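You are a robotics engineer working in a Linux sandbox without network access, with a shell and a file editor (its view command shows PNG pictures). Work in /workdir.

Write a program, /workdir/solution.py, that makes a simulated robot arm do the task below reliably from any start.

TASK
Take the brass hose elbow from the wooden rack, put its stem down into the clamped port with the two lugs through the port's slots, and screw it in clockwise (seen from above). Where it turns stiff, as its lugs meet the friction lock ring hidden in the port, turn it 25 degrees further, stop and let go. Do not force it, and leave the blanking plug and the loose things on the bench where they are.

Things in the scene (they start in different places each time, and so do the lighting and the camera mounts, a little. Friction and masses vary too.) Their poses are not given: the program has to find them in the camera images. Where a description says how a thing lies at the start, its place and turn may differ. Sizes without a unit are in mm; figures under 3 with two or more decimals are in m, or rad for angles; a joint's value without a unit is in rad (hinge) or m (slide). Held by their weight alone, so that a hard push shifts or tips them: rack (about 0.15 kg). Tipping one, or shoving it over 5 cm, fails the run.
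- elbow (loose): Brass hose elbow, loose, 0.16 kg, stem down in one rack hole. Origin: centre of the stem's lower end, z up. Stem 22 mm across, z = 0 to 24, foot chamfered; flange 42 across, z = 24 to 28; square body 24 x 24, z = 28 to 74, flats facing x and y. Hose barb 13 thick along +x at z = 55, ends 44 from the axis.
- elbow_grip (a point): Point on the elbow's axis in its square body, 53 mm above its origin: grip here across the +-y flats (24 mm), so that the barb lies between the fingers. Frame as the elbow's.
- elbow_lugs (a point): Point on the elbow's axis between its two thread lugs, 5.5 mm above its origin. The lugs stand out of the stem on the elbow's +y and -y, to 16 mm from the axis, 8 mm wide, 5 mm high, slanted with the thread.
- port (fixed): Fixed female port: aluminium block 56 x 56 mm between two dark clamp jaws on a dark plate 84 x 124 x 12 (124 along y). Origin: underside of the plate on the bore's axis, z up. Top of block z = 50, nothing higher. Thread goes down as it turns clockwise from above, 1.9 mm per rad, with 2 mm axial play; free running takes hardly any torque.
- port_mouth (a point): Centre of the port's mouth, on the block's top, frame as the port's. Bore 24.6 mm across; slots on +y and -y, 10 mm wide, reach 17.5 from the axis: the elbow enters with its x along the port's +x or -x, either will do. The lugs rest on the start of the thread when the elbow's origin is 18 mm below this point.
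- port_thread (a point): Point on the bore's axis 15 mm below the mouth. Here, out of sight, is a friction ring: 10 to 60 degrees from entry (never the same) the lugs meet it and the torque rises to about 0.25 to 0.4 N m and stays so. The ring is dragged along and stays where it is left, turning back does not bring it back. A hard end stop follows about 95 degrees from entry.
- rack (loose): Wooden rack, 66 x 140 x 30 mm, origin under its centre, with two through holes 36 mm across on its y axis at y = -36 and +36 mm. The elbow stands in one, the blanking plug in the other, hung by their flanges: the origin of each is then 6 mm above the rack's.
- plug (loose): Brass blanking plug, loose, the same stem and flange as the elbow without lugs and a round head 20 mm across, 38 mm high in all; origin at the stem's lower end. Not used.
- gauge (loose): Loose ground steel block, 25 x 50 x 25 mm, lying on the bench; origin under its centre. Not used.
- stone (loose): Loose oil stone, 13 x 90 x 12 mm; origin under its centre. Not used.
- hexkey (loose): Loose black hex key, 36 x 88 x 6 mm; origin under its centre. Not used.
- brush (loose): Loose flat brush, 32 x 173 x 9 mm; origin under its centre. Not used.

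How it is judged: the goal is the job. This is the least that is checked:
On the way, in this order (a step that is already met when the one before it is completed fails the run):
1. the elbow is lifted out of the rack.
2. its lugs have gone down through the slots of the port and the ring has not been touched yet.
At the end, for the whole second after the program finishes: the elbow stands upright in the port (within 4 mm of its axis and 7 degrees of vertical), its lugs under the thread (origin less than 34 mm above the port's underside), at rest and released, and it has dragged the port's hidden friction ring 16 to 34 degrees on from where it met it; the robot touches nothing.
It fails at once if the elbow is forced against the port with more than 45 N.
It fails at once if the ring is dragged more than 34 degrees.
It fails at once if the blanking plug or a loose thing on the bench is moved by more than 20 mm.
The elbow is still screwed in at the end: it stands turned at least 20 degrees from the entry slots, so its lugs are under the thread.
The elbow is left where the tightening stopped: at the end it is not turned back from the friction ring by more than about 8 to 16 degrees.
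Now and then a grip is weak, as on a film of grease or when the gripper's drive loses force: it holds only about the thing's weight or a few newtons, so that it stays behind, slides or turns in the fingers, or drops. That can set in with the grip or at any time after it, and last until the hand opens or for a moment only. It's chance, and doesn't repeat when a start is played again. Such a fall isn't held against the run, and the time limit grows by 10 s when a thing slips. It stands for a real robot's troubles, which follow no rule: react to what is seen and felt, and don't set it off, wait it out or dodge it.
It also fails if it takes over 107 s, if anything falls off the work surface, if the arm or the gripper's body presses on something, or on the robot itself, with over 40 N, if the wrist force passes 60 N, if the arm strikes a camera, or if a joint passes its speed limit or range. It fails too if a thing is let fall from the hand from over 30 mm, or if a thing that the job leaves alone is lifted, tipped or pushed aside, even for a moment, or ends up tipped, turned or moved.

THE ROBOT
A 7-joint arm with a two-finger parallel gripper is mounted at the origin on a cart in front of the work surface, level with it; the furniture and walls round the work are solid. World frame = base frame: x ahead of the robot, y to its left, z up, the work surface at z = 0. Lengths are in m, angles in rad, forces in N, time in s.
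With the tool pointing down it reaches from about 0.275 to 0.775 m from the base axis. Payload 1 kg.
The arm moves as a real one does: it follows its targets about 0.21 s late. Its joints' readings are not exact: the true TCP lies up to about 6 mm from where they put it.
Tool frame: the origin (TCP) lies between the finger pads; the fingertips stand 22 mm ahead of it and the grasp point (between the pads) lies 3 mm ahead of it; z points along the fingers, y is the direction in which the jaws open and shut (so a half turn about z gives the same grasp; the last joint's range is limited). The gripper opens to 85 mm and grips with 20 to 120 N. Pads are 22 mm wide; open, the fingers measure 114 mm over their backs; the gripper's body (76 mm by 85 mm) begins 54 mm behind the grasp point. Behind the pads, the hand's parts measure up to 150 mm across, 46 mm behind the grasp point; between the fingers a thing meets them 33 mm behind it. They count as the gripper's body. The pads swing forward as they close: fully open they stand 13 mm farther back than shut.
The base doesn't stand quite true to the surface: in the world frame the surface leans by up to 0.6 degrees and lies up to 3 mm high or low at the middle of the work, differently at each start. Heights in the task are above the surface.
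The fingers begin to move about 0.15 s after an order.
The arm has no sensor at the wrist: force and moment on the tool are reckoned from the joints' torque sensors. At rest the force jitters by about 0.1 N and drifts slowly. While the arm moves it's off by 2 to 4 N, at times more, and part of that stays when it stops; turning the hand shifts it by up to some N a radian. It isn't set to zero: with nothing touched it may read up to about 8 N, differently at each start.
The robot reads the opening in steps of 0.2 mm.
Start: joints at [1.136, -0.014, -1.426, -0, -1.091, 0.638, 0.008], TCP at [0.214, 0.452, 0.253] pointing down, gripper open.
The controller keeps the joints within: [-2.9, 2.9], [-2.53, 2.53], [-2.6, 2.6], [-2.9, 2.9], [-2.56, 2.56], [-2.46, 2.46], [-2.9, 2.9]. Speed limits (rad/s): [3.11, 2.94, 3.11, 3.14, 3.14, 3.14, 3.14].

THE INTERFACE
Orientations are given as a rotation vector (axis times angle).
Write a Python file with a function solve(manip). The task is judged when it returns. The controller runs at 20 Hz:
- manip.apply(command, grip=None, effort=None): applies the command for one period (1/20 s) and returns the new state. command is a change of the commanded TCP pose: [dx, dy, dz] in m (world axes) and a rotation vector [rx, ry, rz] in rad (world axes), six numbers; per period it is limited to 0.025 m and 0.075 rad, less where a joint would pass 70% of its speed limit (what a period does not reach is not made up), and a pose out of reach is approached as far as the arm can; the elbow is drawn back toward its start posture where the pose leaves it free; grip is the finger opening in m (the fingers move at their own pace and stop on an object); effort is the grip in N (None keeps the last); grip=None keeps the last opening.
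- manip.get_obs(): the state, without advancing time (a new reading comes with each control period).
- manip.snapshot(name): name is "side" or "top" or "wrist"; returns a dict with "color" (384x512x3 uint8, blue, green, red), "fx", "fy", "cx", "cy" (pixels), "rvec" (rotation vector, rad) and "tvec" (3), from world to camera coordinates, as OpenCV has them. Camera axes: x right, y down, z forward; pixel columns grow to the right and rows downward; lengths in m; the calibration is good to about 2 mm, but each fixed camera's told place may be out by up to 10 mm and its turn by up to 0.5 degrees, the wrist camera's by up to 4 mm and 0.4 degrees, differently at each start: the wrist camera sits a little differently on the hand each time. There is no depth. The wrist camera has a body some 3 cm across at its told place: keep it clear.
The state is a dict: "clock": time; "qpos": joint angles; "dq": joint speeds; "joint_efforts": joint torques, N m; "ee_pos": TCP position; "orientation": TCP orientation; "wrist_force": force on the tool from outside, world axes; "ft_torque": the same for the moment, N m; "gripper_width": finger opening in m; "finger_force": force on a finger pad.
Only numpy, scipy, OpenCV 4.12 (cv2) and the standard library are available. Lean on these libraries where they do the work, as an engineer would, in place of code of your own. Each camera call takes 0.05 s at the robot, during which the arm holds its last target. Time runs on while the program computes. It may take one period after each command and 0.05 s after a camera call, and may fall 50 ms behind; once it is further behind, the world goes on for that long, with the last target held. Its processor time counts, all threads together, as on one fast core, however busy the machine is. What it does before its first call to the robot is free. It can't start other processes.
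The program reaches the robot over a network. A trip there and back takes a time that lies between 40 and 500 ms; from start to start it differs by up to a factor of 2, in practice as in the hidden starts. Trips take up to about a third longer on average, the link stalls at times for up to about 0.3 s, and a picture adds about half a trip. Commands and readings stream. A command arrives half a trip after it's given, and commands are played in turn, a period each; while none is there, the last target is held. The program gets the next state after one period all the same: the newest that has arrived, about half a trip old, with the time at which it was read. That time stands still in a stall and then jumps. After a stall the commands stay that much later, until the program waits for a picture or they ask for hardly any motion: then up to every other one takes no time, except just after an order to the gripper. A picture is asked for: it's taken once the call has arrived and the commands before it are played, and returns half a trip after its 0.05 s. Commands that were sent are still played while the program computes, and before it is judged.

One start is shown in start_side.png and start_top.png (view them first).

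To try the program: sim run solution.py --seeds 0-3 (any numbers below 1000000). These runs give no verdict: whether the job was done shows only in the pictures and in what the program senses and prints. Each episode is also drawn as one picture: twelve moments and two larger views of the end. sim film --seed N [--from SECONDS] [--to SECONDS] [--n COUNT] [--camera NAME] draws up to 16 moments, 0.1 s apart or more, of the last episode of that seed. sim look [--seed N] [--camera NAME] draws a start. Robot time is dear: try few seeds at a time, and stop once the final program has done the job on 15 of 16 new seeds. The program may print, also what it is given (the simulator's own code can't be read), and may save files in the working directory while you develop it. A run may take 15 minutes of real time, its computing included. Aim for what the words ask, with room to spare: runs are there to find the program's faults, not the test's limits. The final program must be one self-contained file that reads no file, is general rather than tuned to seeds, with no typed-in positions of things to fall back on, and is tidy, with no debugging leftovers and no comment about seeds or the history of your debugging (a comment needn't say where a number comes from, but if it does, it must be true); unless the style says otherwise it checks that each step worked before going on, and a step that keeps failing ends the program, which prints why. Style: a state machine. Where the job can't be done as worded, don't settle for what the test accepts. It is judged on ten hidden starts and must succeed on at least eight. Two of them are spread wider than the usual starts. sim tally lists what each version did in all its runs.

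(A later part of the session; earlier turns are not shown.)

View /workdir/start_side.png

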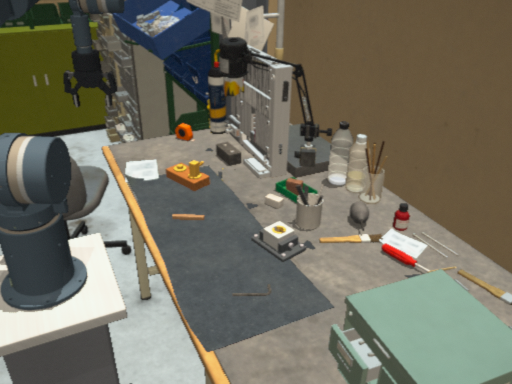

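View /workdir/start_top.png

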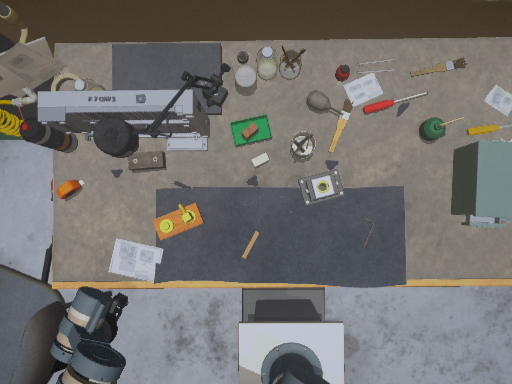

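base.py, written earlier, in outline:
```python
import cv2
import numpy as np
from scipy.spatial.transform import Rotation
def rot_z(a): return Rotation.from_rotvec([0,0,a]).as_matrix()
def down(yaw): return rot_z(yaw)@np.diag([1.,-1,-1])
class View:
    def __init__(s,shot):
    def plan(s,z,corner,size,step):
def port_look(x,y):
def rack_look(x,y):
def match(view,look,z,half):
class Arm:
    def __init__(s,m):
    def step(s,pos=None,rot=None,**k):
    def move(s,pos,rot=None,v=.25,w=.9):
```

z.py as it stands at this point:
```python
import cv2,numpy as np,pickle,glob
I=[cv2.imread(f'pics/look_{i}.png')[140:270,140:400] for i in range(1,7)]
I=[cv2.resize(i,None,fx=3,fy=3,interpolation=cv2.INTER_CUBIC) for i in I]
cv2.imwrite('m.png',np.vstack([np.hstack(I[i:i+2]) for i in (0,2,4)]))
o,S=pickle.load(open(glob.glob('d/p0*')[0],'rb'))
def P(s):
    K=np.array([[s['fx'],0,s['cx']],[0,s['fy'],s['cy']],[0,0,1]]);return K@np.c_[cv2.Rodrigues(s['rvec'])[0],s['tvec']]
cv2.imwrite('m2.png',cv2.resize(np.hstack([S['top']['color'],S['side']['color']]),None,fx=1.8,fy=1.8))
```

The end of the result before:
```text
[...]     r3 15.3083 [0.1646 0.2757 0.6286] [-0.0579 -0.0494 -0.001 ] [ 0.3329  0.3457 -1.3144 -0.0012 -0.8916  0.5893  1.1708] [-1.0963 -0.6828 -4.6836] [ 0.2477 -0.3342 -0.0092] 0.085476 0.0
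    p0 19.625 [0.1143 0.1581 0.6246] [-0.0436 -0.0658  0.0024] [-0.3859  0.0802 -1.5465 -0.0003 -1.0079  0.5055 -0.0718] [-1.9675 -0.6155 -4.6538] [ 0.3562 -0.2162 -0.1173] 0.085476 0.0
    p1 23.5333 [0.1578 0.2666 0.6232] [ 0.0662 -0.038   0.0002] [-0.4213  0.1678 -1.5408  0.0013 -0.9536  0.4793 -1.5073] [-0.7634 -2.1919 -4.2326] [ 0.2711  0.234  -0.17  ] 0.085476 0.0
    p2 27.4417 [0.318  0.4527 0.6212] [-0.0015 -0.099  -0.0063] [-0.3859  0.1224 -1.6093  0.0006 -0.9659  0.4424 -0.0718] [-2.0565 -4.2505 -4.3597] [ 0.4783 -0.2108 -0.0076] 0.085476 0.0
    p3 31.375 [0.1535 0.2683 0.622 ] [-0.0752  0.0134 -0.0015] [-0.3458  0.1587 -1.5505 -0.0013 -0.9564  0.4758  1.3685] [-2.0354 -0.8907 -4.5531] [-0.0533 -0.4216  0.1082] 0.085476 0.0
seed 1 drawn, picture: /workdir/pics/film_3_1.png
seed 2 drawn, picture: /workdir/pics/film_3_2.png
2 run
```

```bash
cd /workdir; cat > z.py <<'E'
import cv2,numpy as np,pickle,glob
from base import *
np.set_printoptions(precision=3,suppress=True,linewidth=200)
F=sorted(glob.glob('d/p1*'));print(F)
rows=[]
for f in F:
    shots,log,_=pickle.load(open(f,'rb'))
    I=[s['color'] for t,s,o in shots[1:]]
    rows+=[np.hstack(I[:4]),np.hstack(I[4:])]
    for t,s,o in shots[1:]:
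        v=View(s);Rt=Rotation.from_rotvec(o['orientation']).as_matrix()
        print(t,Rt.T@(v.centre-o['ee_pos'])*1e3,np.degrees(Rotation.from_matrix(Rt.T@v.R.T).as_rotvec()),s['fx'],s['cx'],s['cy'])
    L=[l for l in log if l[0]=='slow']
    for t,p,r,o in L[::4]:
        Rt=Rotation.from_rotvec(o['orientation']).as_matrix()
        print('%.2f cmd %.1f meas %.1f'%(o['clock'],np.degrees(np.arctan2(r[1,0],r[0,0])),np.degrees(np.arctan2(Rt[1,0],Rt[0,0]))),o['wrist_force'],o['ft_torque'],o['joint_efforts'][6].round(3))
cv2.imwrite('m.png',np.vstack(rows))
cv2.imwrite('m2.png',cv2.resize(np.hstack([I[3],I[6]]),None,fx=2,fy=2,interpolation=cv2.INTER_CUBIC))
E
python3 z.py; python3 -c "import matplotlib"
```

View /workdir/m.png

View /workdir/m2.png

```text
['d/p1_1799214993957.pkl', 'd/p1_1799214995160.pkl']
r0 [  66.726  -10.035 -121.099] [-11.886 -11.948  89.448] 396.75713060122587 252.2406065022136 192.17221581636574
r1 [  66.751   -9.979 -121.076] [-11.887 -11.95   89.45 ] 396.75713060122587 252.2406065022136 192.17221581636574
r2 [  66.755   -9.982 -121.082] [-11.887 -11.95   89.45 ] 396.75713060122587 252.2406065022136 192.17221581636574
r3 [  66.77   -10.008 -121.1  ] [-11.886 -11.95   89.45 ] 396.75713060122587 252.2406065022136 192.17221581636574
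p0 [  66.751  -10.019 -121.081] [-11.887 -11.951  89.447] 396.75713060122587 252.2406065022136 192.17221581636574
p1 [  66.764  -10.012 -121.085] [-11.882 -11.952  89.449] 396.75713060122587 252.2406065022136 192.17221581636574
p2 [  66.772   -9.977 -121.103] [-11.886 -11.948  89.45 ] 396.75713060122587 252.2406065022136 192.17221581636574
p3 [  66.773  -10.013 -121.28 ] [-11.863 -11.952  89.448] 396.75713060122587 252.2406065022136 192.17221581636574
33.48 cmd 17.5 meas 18.1 [-2.166 -4.082 -0.985] [-0.088  0.133 -0.335] -0.68
33.64 cmd 15.5 meas 18.1 [-2.088 -4.152 -0.933] [-0.099  0.136 -0.345] -0.721
33.88 cmd 13.5 meas 18.0 [-2.159 -4.007 -1.325] [-0.099  0.152 -0.325] -0.483
34.07 cmd 11.5 meas 17.1 [-1.295 -4.328 -1.528] [-0.103  0.159 -0.352] 0.001
34.29 cmd 9.5 meas 15.0 [-1.63  -4.161 -0.906] [-0.104  0.122 -0.35 ] 0.015
34.48 cmd 7.5 meas 13.1 [-1.91  -4.561 -0.731] [-0.105  0.107 -0.392] -0.041
34.68 cmd 5.5 meas 11.1 [-2.261 -3.691 -0.729] [-0.084  0.116 -0.319] 0.05
34.89 cmd 3.5 meas 9.1 [-1.433 -3.632 -1.642] [-0.063  0.172 -0.31 ] 0.054
35.09 cmd 1.5 meas 7.2 [-1.881 -3.239 -0.566] [-0.068  0.096 -0.284] 0.07
35.29 cmd -0.5 meas 5.2 [-2.26  -3.234 -1.038] [-0.056  0.133 -0.302] 0.049
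35.49 cmd -2.5 meas 3.2 [-2.749 -3.521 -1.172] [-0.053  0.162 -0.336] 0.023
35.69 cmd -4.5 meas 1.2 [-2.16  -3.177 -1.22 ] [-0.05   0.159 -0.305] 0.061
35.88 cmd -6.5 meas -0.7 [-2.749 -3.1   -1.012] [-0.05   0.149 -0.323] 0.032
36.09 cmd -8.5 meas -2.8 [-2.946 -2.916 -1.379] [-0.026  0.181 -0.309] 0.047
36.27 cmd -10.5 meas -4.7 [-3.159 -2.869 -0.816] [-0.043  0.134 -0.319] 0.029
36.48 cmd -12.5 meas -6.8 [-2.64  -3.519 -1.681] [-0.026  0.195 -0.36 ] -0.015
36.69 cmd -14.5 meas -8.8 [-2.234 -4.05  -1.354] [-0.039  0.169 -0.384] -0.051
36.88 cmd -16.5 meas -10.8 [-3.364 -4.195 -1.305] [-0.048  0.179 -0.431] -0.08
37.07 cmd -18.5 meas -12.6 [-2.383 -3.81  -0.452] [-0.074  0.088 -0.383] -0.022
37.27 cmd -20.5 meas -14.6 [-2.716 -3.177 -1.819] [ 0.009  0.202 -0.34 ] 0.022
37.48 cmd -22.5 meas -16.8 [-2.279 -2.838 -1.934] [ 0.018  0.192 -0.307] 0.061
37.68 cmd -24.5 meas -18.8 [-2.515 -2.713 -2.07 ] [ 0.036  0.197 -0.313] 0.059
37.88 cmd -26.5 meas -20.7 [-3.113 -2.306 -1.649] [ 0.033  0.182 -0.303] 0.05
38.08 cmd -28.5 meas -22.8 [-2.842 -2.278 -1.824] [ 0.048  0.189 -0.299] 0.034
38.27 cmd -30.5 meas -24.6 [-1.146 -2.654 -1.531] [ 0.019  0.131 -0.229] 0.118
38.48 cmd -32.5 meas -26.7 [-2.228 -3.067 -1.409] [ 0.014  0.142 -0.316] 0.05
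38.68 cmd -34.5 meas -28.7 [-2.408 -2.146 -0.944] [ 0.011  0.113 -0.277] 0.083
38.88 cmd -36.5 meas -30.7 [-2.828 -2.433 -1.212] [ 0.021  0.135 -0.31 ] 0.028
39.08 cmd -38.5 meas -32.6 [-2.89  -1.97  -0.875] [ 0.01   0.118 -0.289] 0.076
39.27 cmd -40.5 meas -34.6 [-3.346 -1.972 -1.216] [ 0.036  0.142 -0.318] 0.045
39.49 cmd -42.0 meas -36.8 [-3.995 -1.913 -1.237] [ 0.036  0.155 -0.36 ] -0.02
39.66 cmd -42.0 meas -38.5 [-3.334 -1.599 -1.14 ] [ 0.048  0.131 -0.298] 0.053
39.85 cmd -42.0 meas -40.4 [-4.302 -1.923 -1.971] [ 0.097  0.197 -0.383] -0.032
40.08 cmd -42.0 meas -41.7 [-3.943 -2.22  -1.406] [ 0.055  0.161 -0.379] -0.022
40.28 cmd -42.0 meas -42.0 [-4.192 -1.899 -1.358] [ 0.056  0.162 -0.388] -0.034
40.48 cmd -42.0 meas -42.0 [-4.247 -1.855 -1.273] [ 0.051  0.161 -0.379] -0.032
40.67 cmd -42.0 meas -42.0 [-4.214 -1.868 -1.204] [ 0.051  0.158 -0.379] -0.042
40.88 cmd -42.0 meas -42.0 [-4.152 -1.81  -1.271] [ 0.051  0.159 -0.377] -0.037
r0 [  66.708   -9.994 -121.071] [-11.889 -11.951  89.449] 396.75713060122587 252.2406065022136 192.17221581636574
r1 [  66.754   -9.982 -121.08 ] [-11.887 -11.95   89.449] 396.75713060122587 252.2406065022136 192.17221581636574
r2 [  66.756   -9.985 -121.088] [-11.887 -11.949  89.449] 396.75713060122587 252.2406065022136 192.17221581636574
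r3 [  66.761  -10.008 -121.103] [-11.885 -11.95   89.45 ] 396.75713060122587 252.2406065022136 192.17221581636574
p0 [  66.723   -9.746 -121.08 ] [-11.932 -11.908  89.452] 396.75713060122587 252.2406065022136 192.17221581636574
p1 [  66.755  -10.005 -121.094] [-11.884 -11.952  89.449] 396.75713060122587 252.2406065022136 192.17221581636574
p2 [  66.791  -10.169 -121.105] [-11.851 -11.978  89.452] 396.75713060122587 252.2406065022136 192.17221581636574
p3 [  66.75    -9.976 -121.077] [-11.888 -11.949  89.45 ] 396.75713060122587 252.2406065022136 192.17221581636574
34.80 cmd -18.5 meas -17.9 [-0.922 -1.91  -5.459] [ 0.47  -0.204 -0.002] -0.341
34.96 cmd -20.5 meas -17.9 [-0.895 -2.195 -5.698] [ 0.497 -0.216  0.002] -0.331
35.20 cmd -22.5 meas -17.9 [-1.004 -1.933 -5.539] [ 0.474 -0.215 -0.003] 0.121
35.39 cmd -24.5 meas -19.1 [-0.717 -2.588 -5.787] [ 0.516 -0.211  0.043] 0.4
35.56 cmd -26.5 meas -20.5 [-1.153 -2.251 -5.503] [ 0.474 -0.23  -0.002] 0.352
35.77 cmd -28.5 meas -22.6 [-0.139 -1.379 -4.764] [ 0.393 -0.184  0.035] 0.392
35.99 cmd -30.5 meas -24.8 [-0.482 -1.347 -4.841] [ 0.393 -0.226  0.019] 0.359
36.19 cmd -32.5 meas -26.8 [-2.055 -1.203 -4.747] [ 0.374 -0.275 -0.08 ] 0.274
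36.38 cmd -34.5 meas -28.7 [-3.024 -1.402 -4.783] [ 0.366 -0.326 -0.127] 0.245
36.59 cmd -36.5 meas -30.8 [-1.933 -2.339 -4.838] [ 0.403 -0.31  -0.013] 0.336
36.79 cmd -38.5 meas -32.8 [-0.834 -1.587 -4.681] [ 0.351 -0.256  0.023] 0.389
37.00 cmd -40.5 meas -34.9 [-1.146 -1.786 -4.395] [ 0.331 -0.268  0.026] 0.388
37.19 cmd -42.5 meas -36.8 [-0.675 -1.777 -4.48 ] [ 0.329 -0.261  0.051] 0.41
37.40 cmd -44.5 meas -38.9 [-1.324 -0.337 -4.16 ] [ 0.246 -0.289 -0.043] 0.292
37.59 cmd -46.5 meas -40.8 [-1.294 -1.793 -3.436] [ 0.265 -0.237  0.026] 0.391
37.80 cmd -48.5 meas -42.9 [-0.933 -1.714 -3.713] [ 0.271 -0.258  0.052] 0.395
37.98 cmd -50.5 meas -44.4 [-1.769 -1.585 -3.872] [ 0.259 -0.305  0.007] 0.37
38.16 cmd -52.5 meas -45.4 [-1.548 -1.881 -4.59 ] [ 0.307 -0.339  0.037] 0.418
38.39 cmd -54.5 meas -47.4 [-1.982 -1.552 -4.75 ] [ 0.288 -0.368  0.005] 0.385
38.58 cmd -56.5 meas -49.2 [-1.856 -1.576 -4.754] [ 0.28  -0.371  0.02 ] 0.378
38.79 cmd -58.5 meas -51.3 [-1.432 -0.373 -4.407] [ 0.197 -0.342 -0.037] 0.316
38.98 cmd -60.5 meas -53.3 [-1.308 -0.201 -4.27 ] [ 0.181 -0.327 -0.044] 0.314
39.20 cmd -62.5 meas -55.4 [-1.943 -1.011 -4.992] [ 0.233 -0.417 -0.006] 0.361
39.34 cmd -64.5 meas -56.8 [-2.492 -2.272 -4.956] [ 0.27  -0.442  0.07 ] 0.413
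39.55 cmd -66.5 meas -58.9 [-1.561 -2.227 -5.726] [ 0.288 -0.462  0.103] 0.479
39.78 cmd -68.5 meas -61.2 [-2.197 -1.717 -4.922] [ 0.225 -0.444  0.056] 0.422
39.98 cmd -70.5 meas -63.1 [-2.338 -1.368 -5.053] [ 0.205 -0.459  0.041] 0.387
40.20 cmd -72.5 meas -65.4 [-1.852 -2.405 -4.857] [ 0.227 -0.43   0.125] 0.484
40.38 cmd -74.5 meas -67.2 [-1.187 -1.35  -5.303] [ 0.181 -0.439  0.073] 0.436
40.60 cmd -76.5 meas -69.4 [-2.451 -0.716 -5.144] [ 0.135 -0.482  0.004] 0.372
40.76 cmd -78.0 meas -71.0 [-2.506 -0.455 -5.097] [ 0.122 -0.475  0.   ] 0.363
41.00 cmd -78.0 meas -73.4 [-1.709 -0.372 -5.291] [ 0.1   -0.477 -0.006] 0.37
41.18 cmd -78.0 meas -75.2 [-1.929 -1.372 -4.695] [ 0.119 -0.435  0.082] 0.43
41.38 cmd -78.0 meas -77.1 [-1.863 -1.117 -5.112] [ 0.109 -0.471  0.064] 0.406
41.58 cmd -78.0 meas -77.8 [-1.381 -1.103 -5.459] [ 0.094 -0.473  0.076] 0.417
41.79 cmd -78.0 meas -78.0 [-2.003 -1.256 -5.352] [ 0.104 -0.494  0.077] 0.431
41.97 cmd -78.0 meas -78.0 [-2.307 -0.908 -5.542] [ 0.083 -0.512  0.05 ] 0.393
42.20 cmd -78.0 meas -78.0 [-2.35  -1.002 -5.313] [ 0.092 -0.501  0.055] 0.406
Traceback (most recent call last):
  File "<string>", line 1, in <module>
    import matplotlib
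ModuleNotFoundError: No module named 'matplotlib'
```

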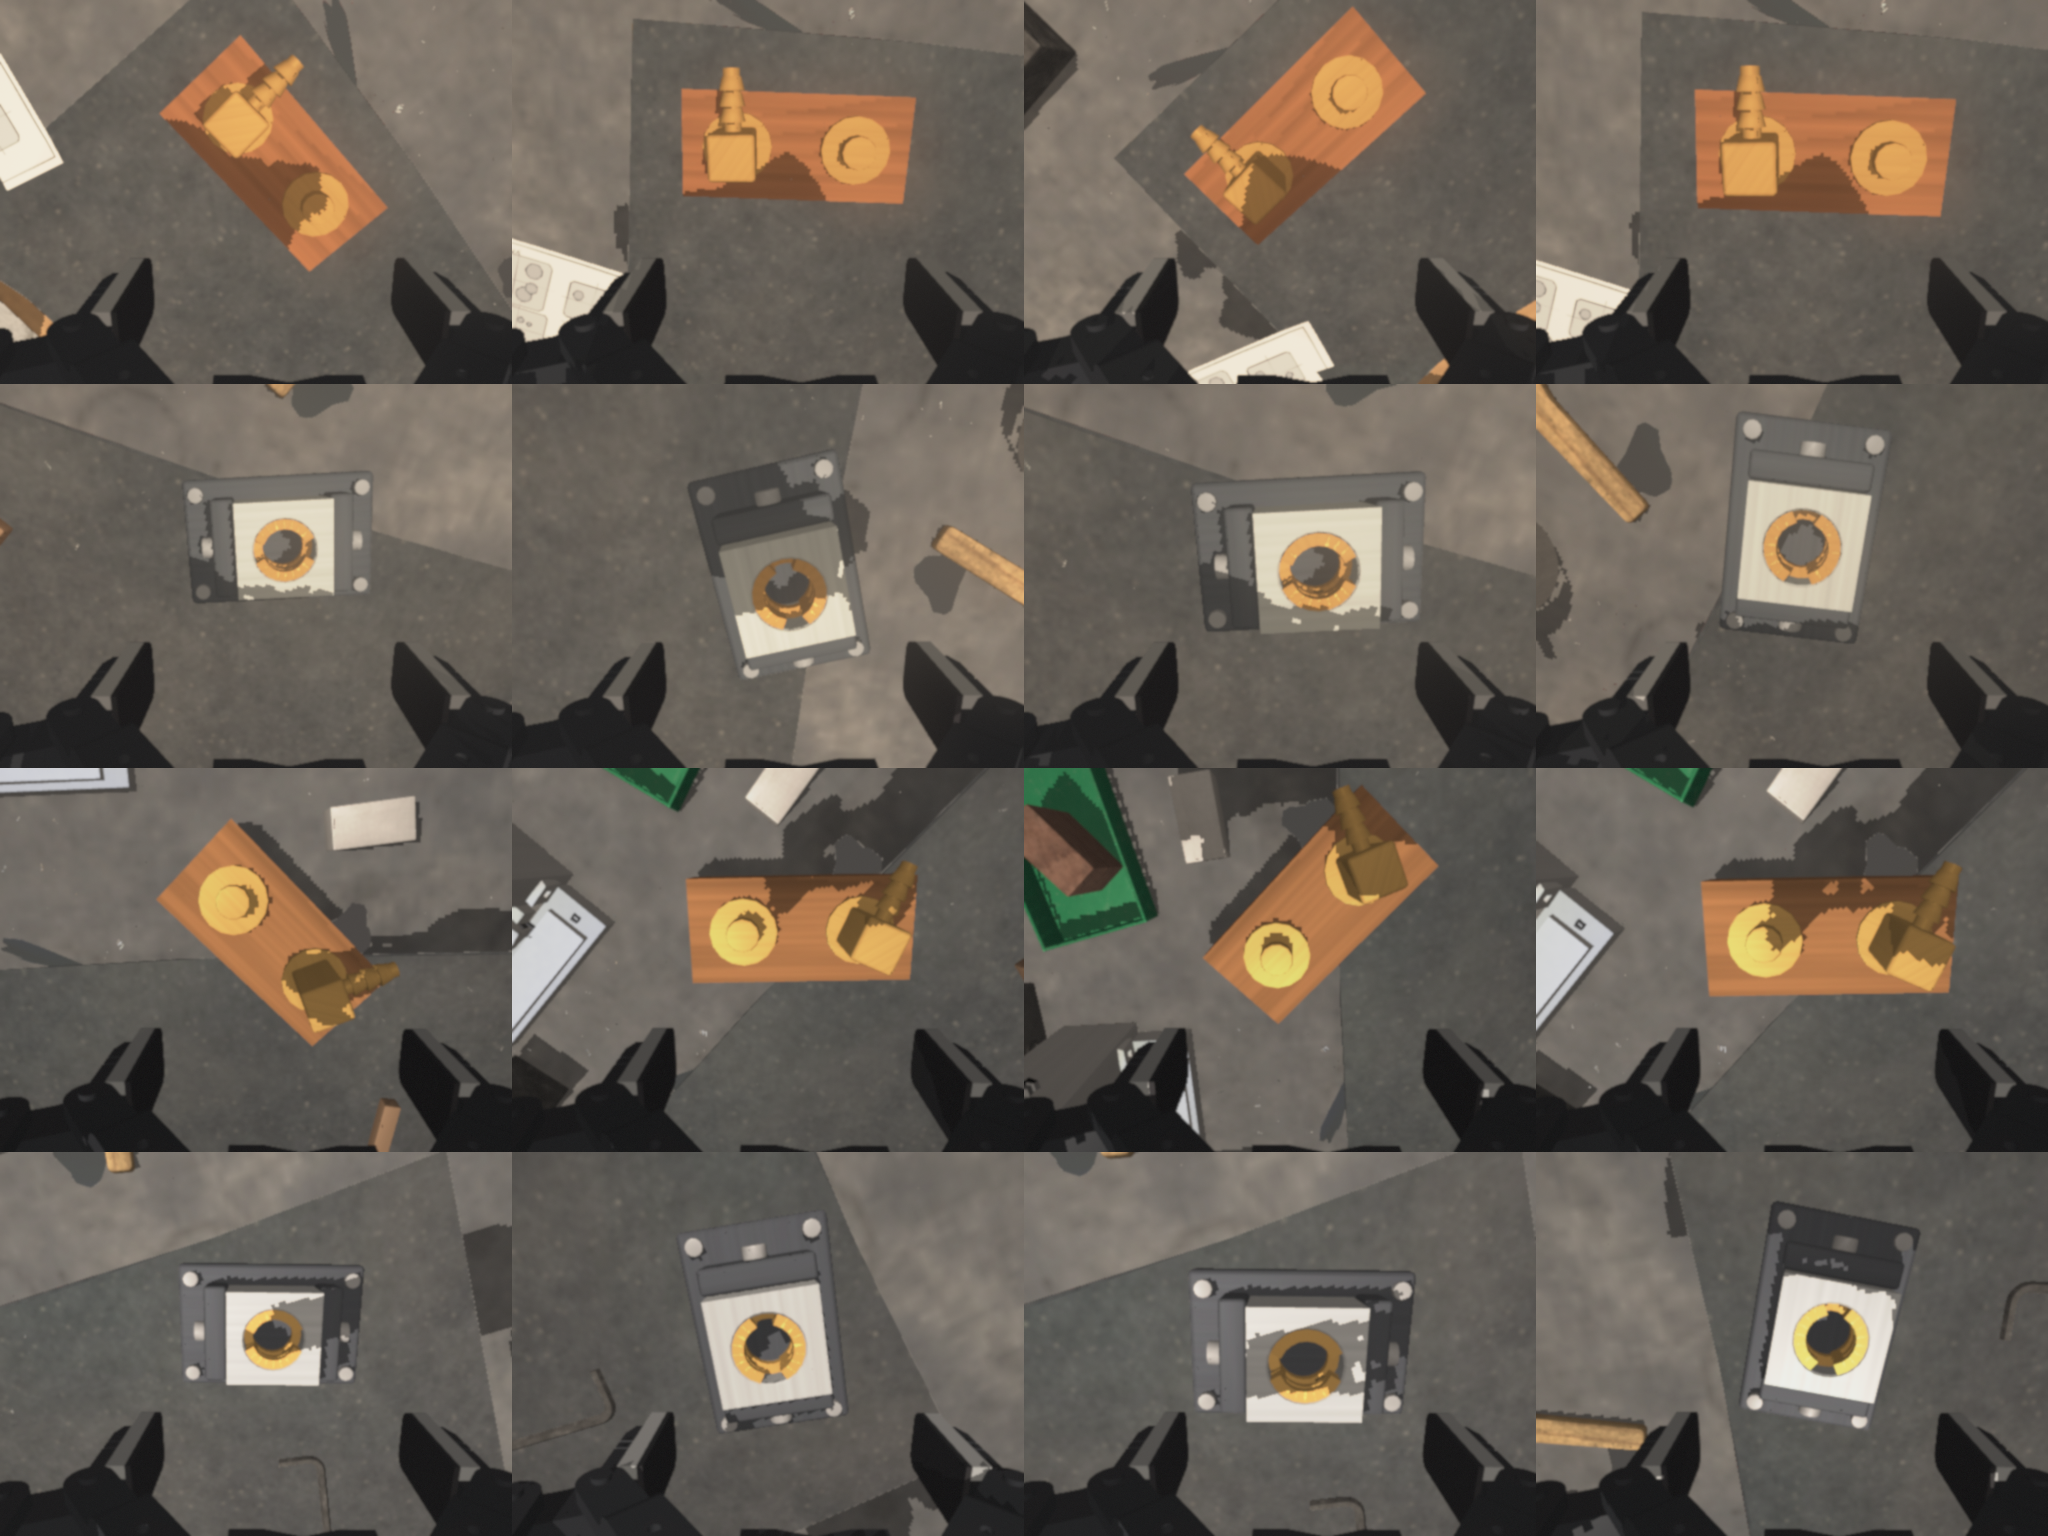

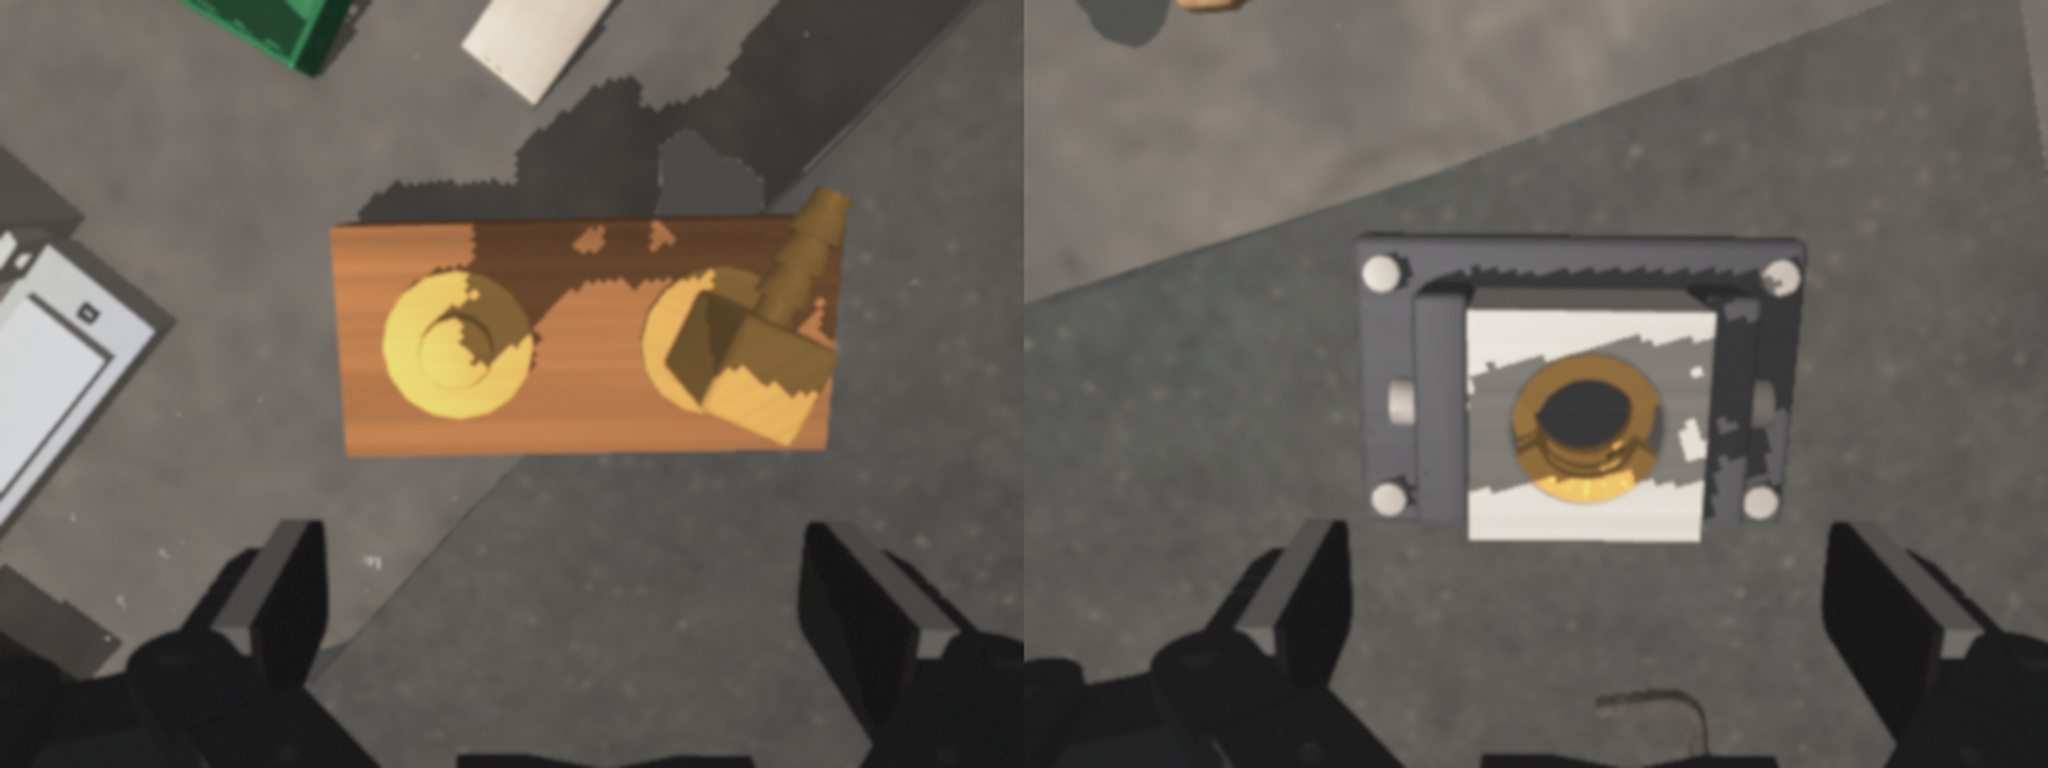

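```bash
cd /workdir; cat > z.py <<'E'
import cv2,numpy as np,pickle,glob
from base import *
F=sorted(glob.glob('d/p1*'))
rows=[]
for f in F:
    shots,log,_=pickle.load(open(f,'rb'))
    for k in (1,4):
        im=shots[k][1]['color']; h=cv2.cvtColor(im.astype(np.float32)/255,cv2.COLOR_BGR2HSV)
        m=(h[...,1]>.4)&(h[...,2]>.15); print(np.histogram(h[...,0][m],np.arange(14,66,2))[0], np.percentile(h[...,1][m],[5,50,95]))
        c=lambda a:cv2.resize(a[40:290,140:440],None,fx=2,fy=2,interpolation=cv2.INTER_CUBIC)
        rows.append(np.hstack([c(im),c(cv2.applyColorMap(np.clip((h[...,0]-10)*5,0,255).astype('u1'),2)),c(cv2.applyColorMap((h[...,1]*255).astype('u1'),2))]))
cv2.imwrite('m.png',np.vstack(rows))
for i in range(1,7):
    im=cv2.imread(f'pics/look_{i}.png')[165:240,150:280];h=cv2.cvtColor(im.astype(np.float32)/255,cv2.COLOR_BGR2HSV);m=(h[...,1]>.45);print(np.histogram(h[...,0][m],np.arange(14,66,2))[0])
shots,log,_=pickle.load(open(F[0],'rb'))
cv2.imwrite('m2.png',np.hstack([cv2.resize(a,None,fx=6,fy=6,interpolation=cv2.INTER_CUBIC) for a in (shots[4][1]['color'][55:205,160:270],shots[8][1]['color'][85:235,190:345])]))
E
python3 z.py
```

View /workdir/m.png

View /workdir/m2.png

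```text
[    0     0     0  1039 14463   409   292  1516  3633  2101  2108     3
     0     0     0     0     0     0     0     0     0     0     0     0
     0] [0.48484838 0.5869565  0.60098511]
[    0     0     0  1042 17845   623   313   462  3329  6907    78     0
     0     0     0     0     0     0     0     0     0     0     0     0
     0] [0.557522   0.59471363 0.60309267]
[    0     0     0     0    66 11765  3016   298   228   518  5148   982
  1057   618   591    57     4     0     0     0     0     0     0     0
     0] [0.48591963 0.57386351 0.58267701]
[    0     0     0     0    99 13350  3800   315   250   622  5851  1797
   383   246   468   504   393   464   690   114     0     0     0     0
     0] [0.49999994 0.57205236 0.58152163]
[  0   0   0   0   0   0  19 100 487  74  16  10  23  23  54  71 172  14
   0   0   0   0   0   0   0]
[  0   0   0   0   0  11  20 450 269  59  21  25  54 181  84   3   0   0
   0   0   0   0   0   0   0]
[  0   0   0   0   0   0   4  41  71 467  61  11  21  44  46  25  94 105
  15   2   0   0   0   0   0]
[  0   0   0   0   0   2  14  36 449 175  14  13  24  38  59 207  11   8
   0   0   0   0   0   0   0]
[  0   0   0   0   0   0   1  12  41 516 118  15  10   9  17  18  28  20
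  18  17  19  58 132  30   1]
[  0   0   0   0   0   1   3  27  60 527  47  10  13   7  18  18  16  19
  10  14   7  14  27  41 156]
```

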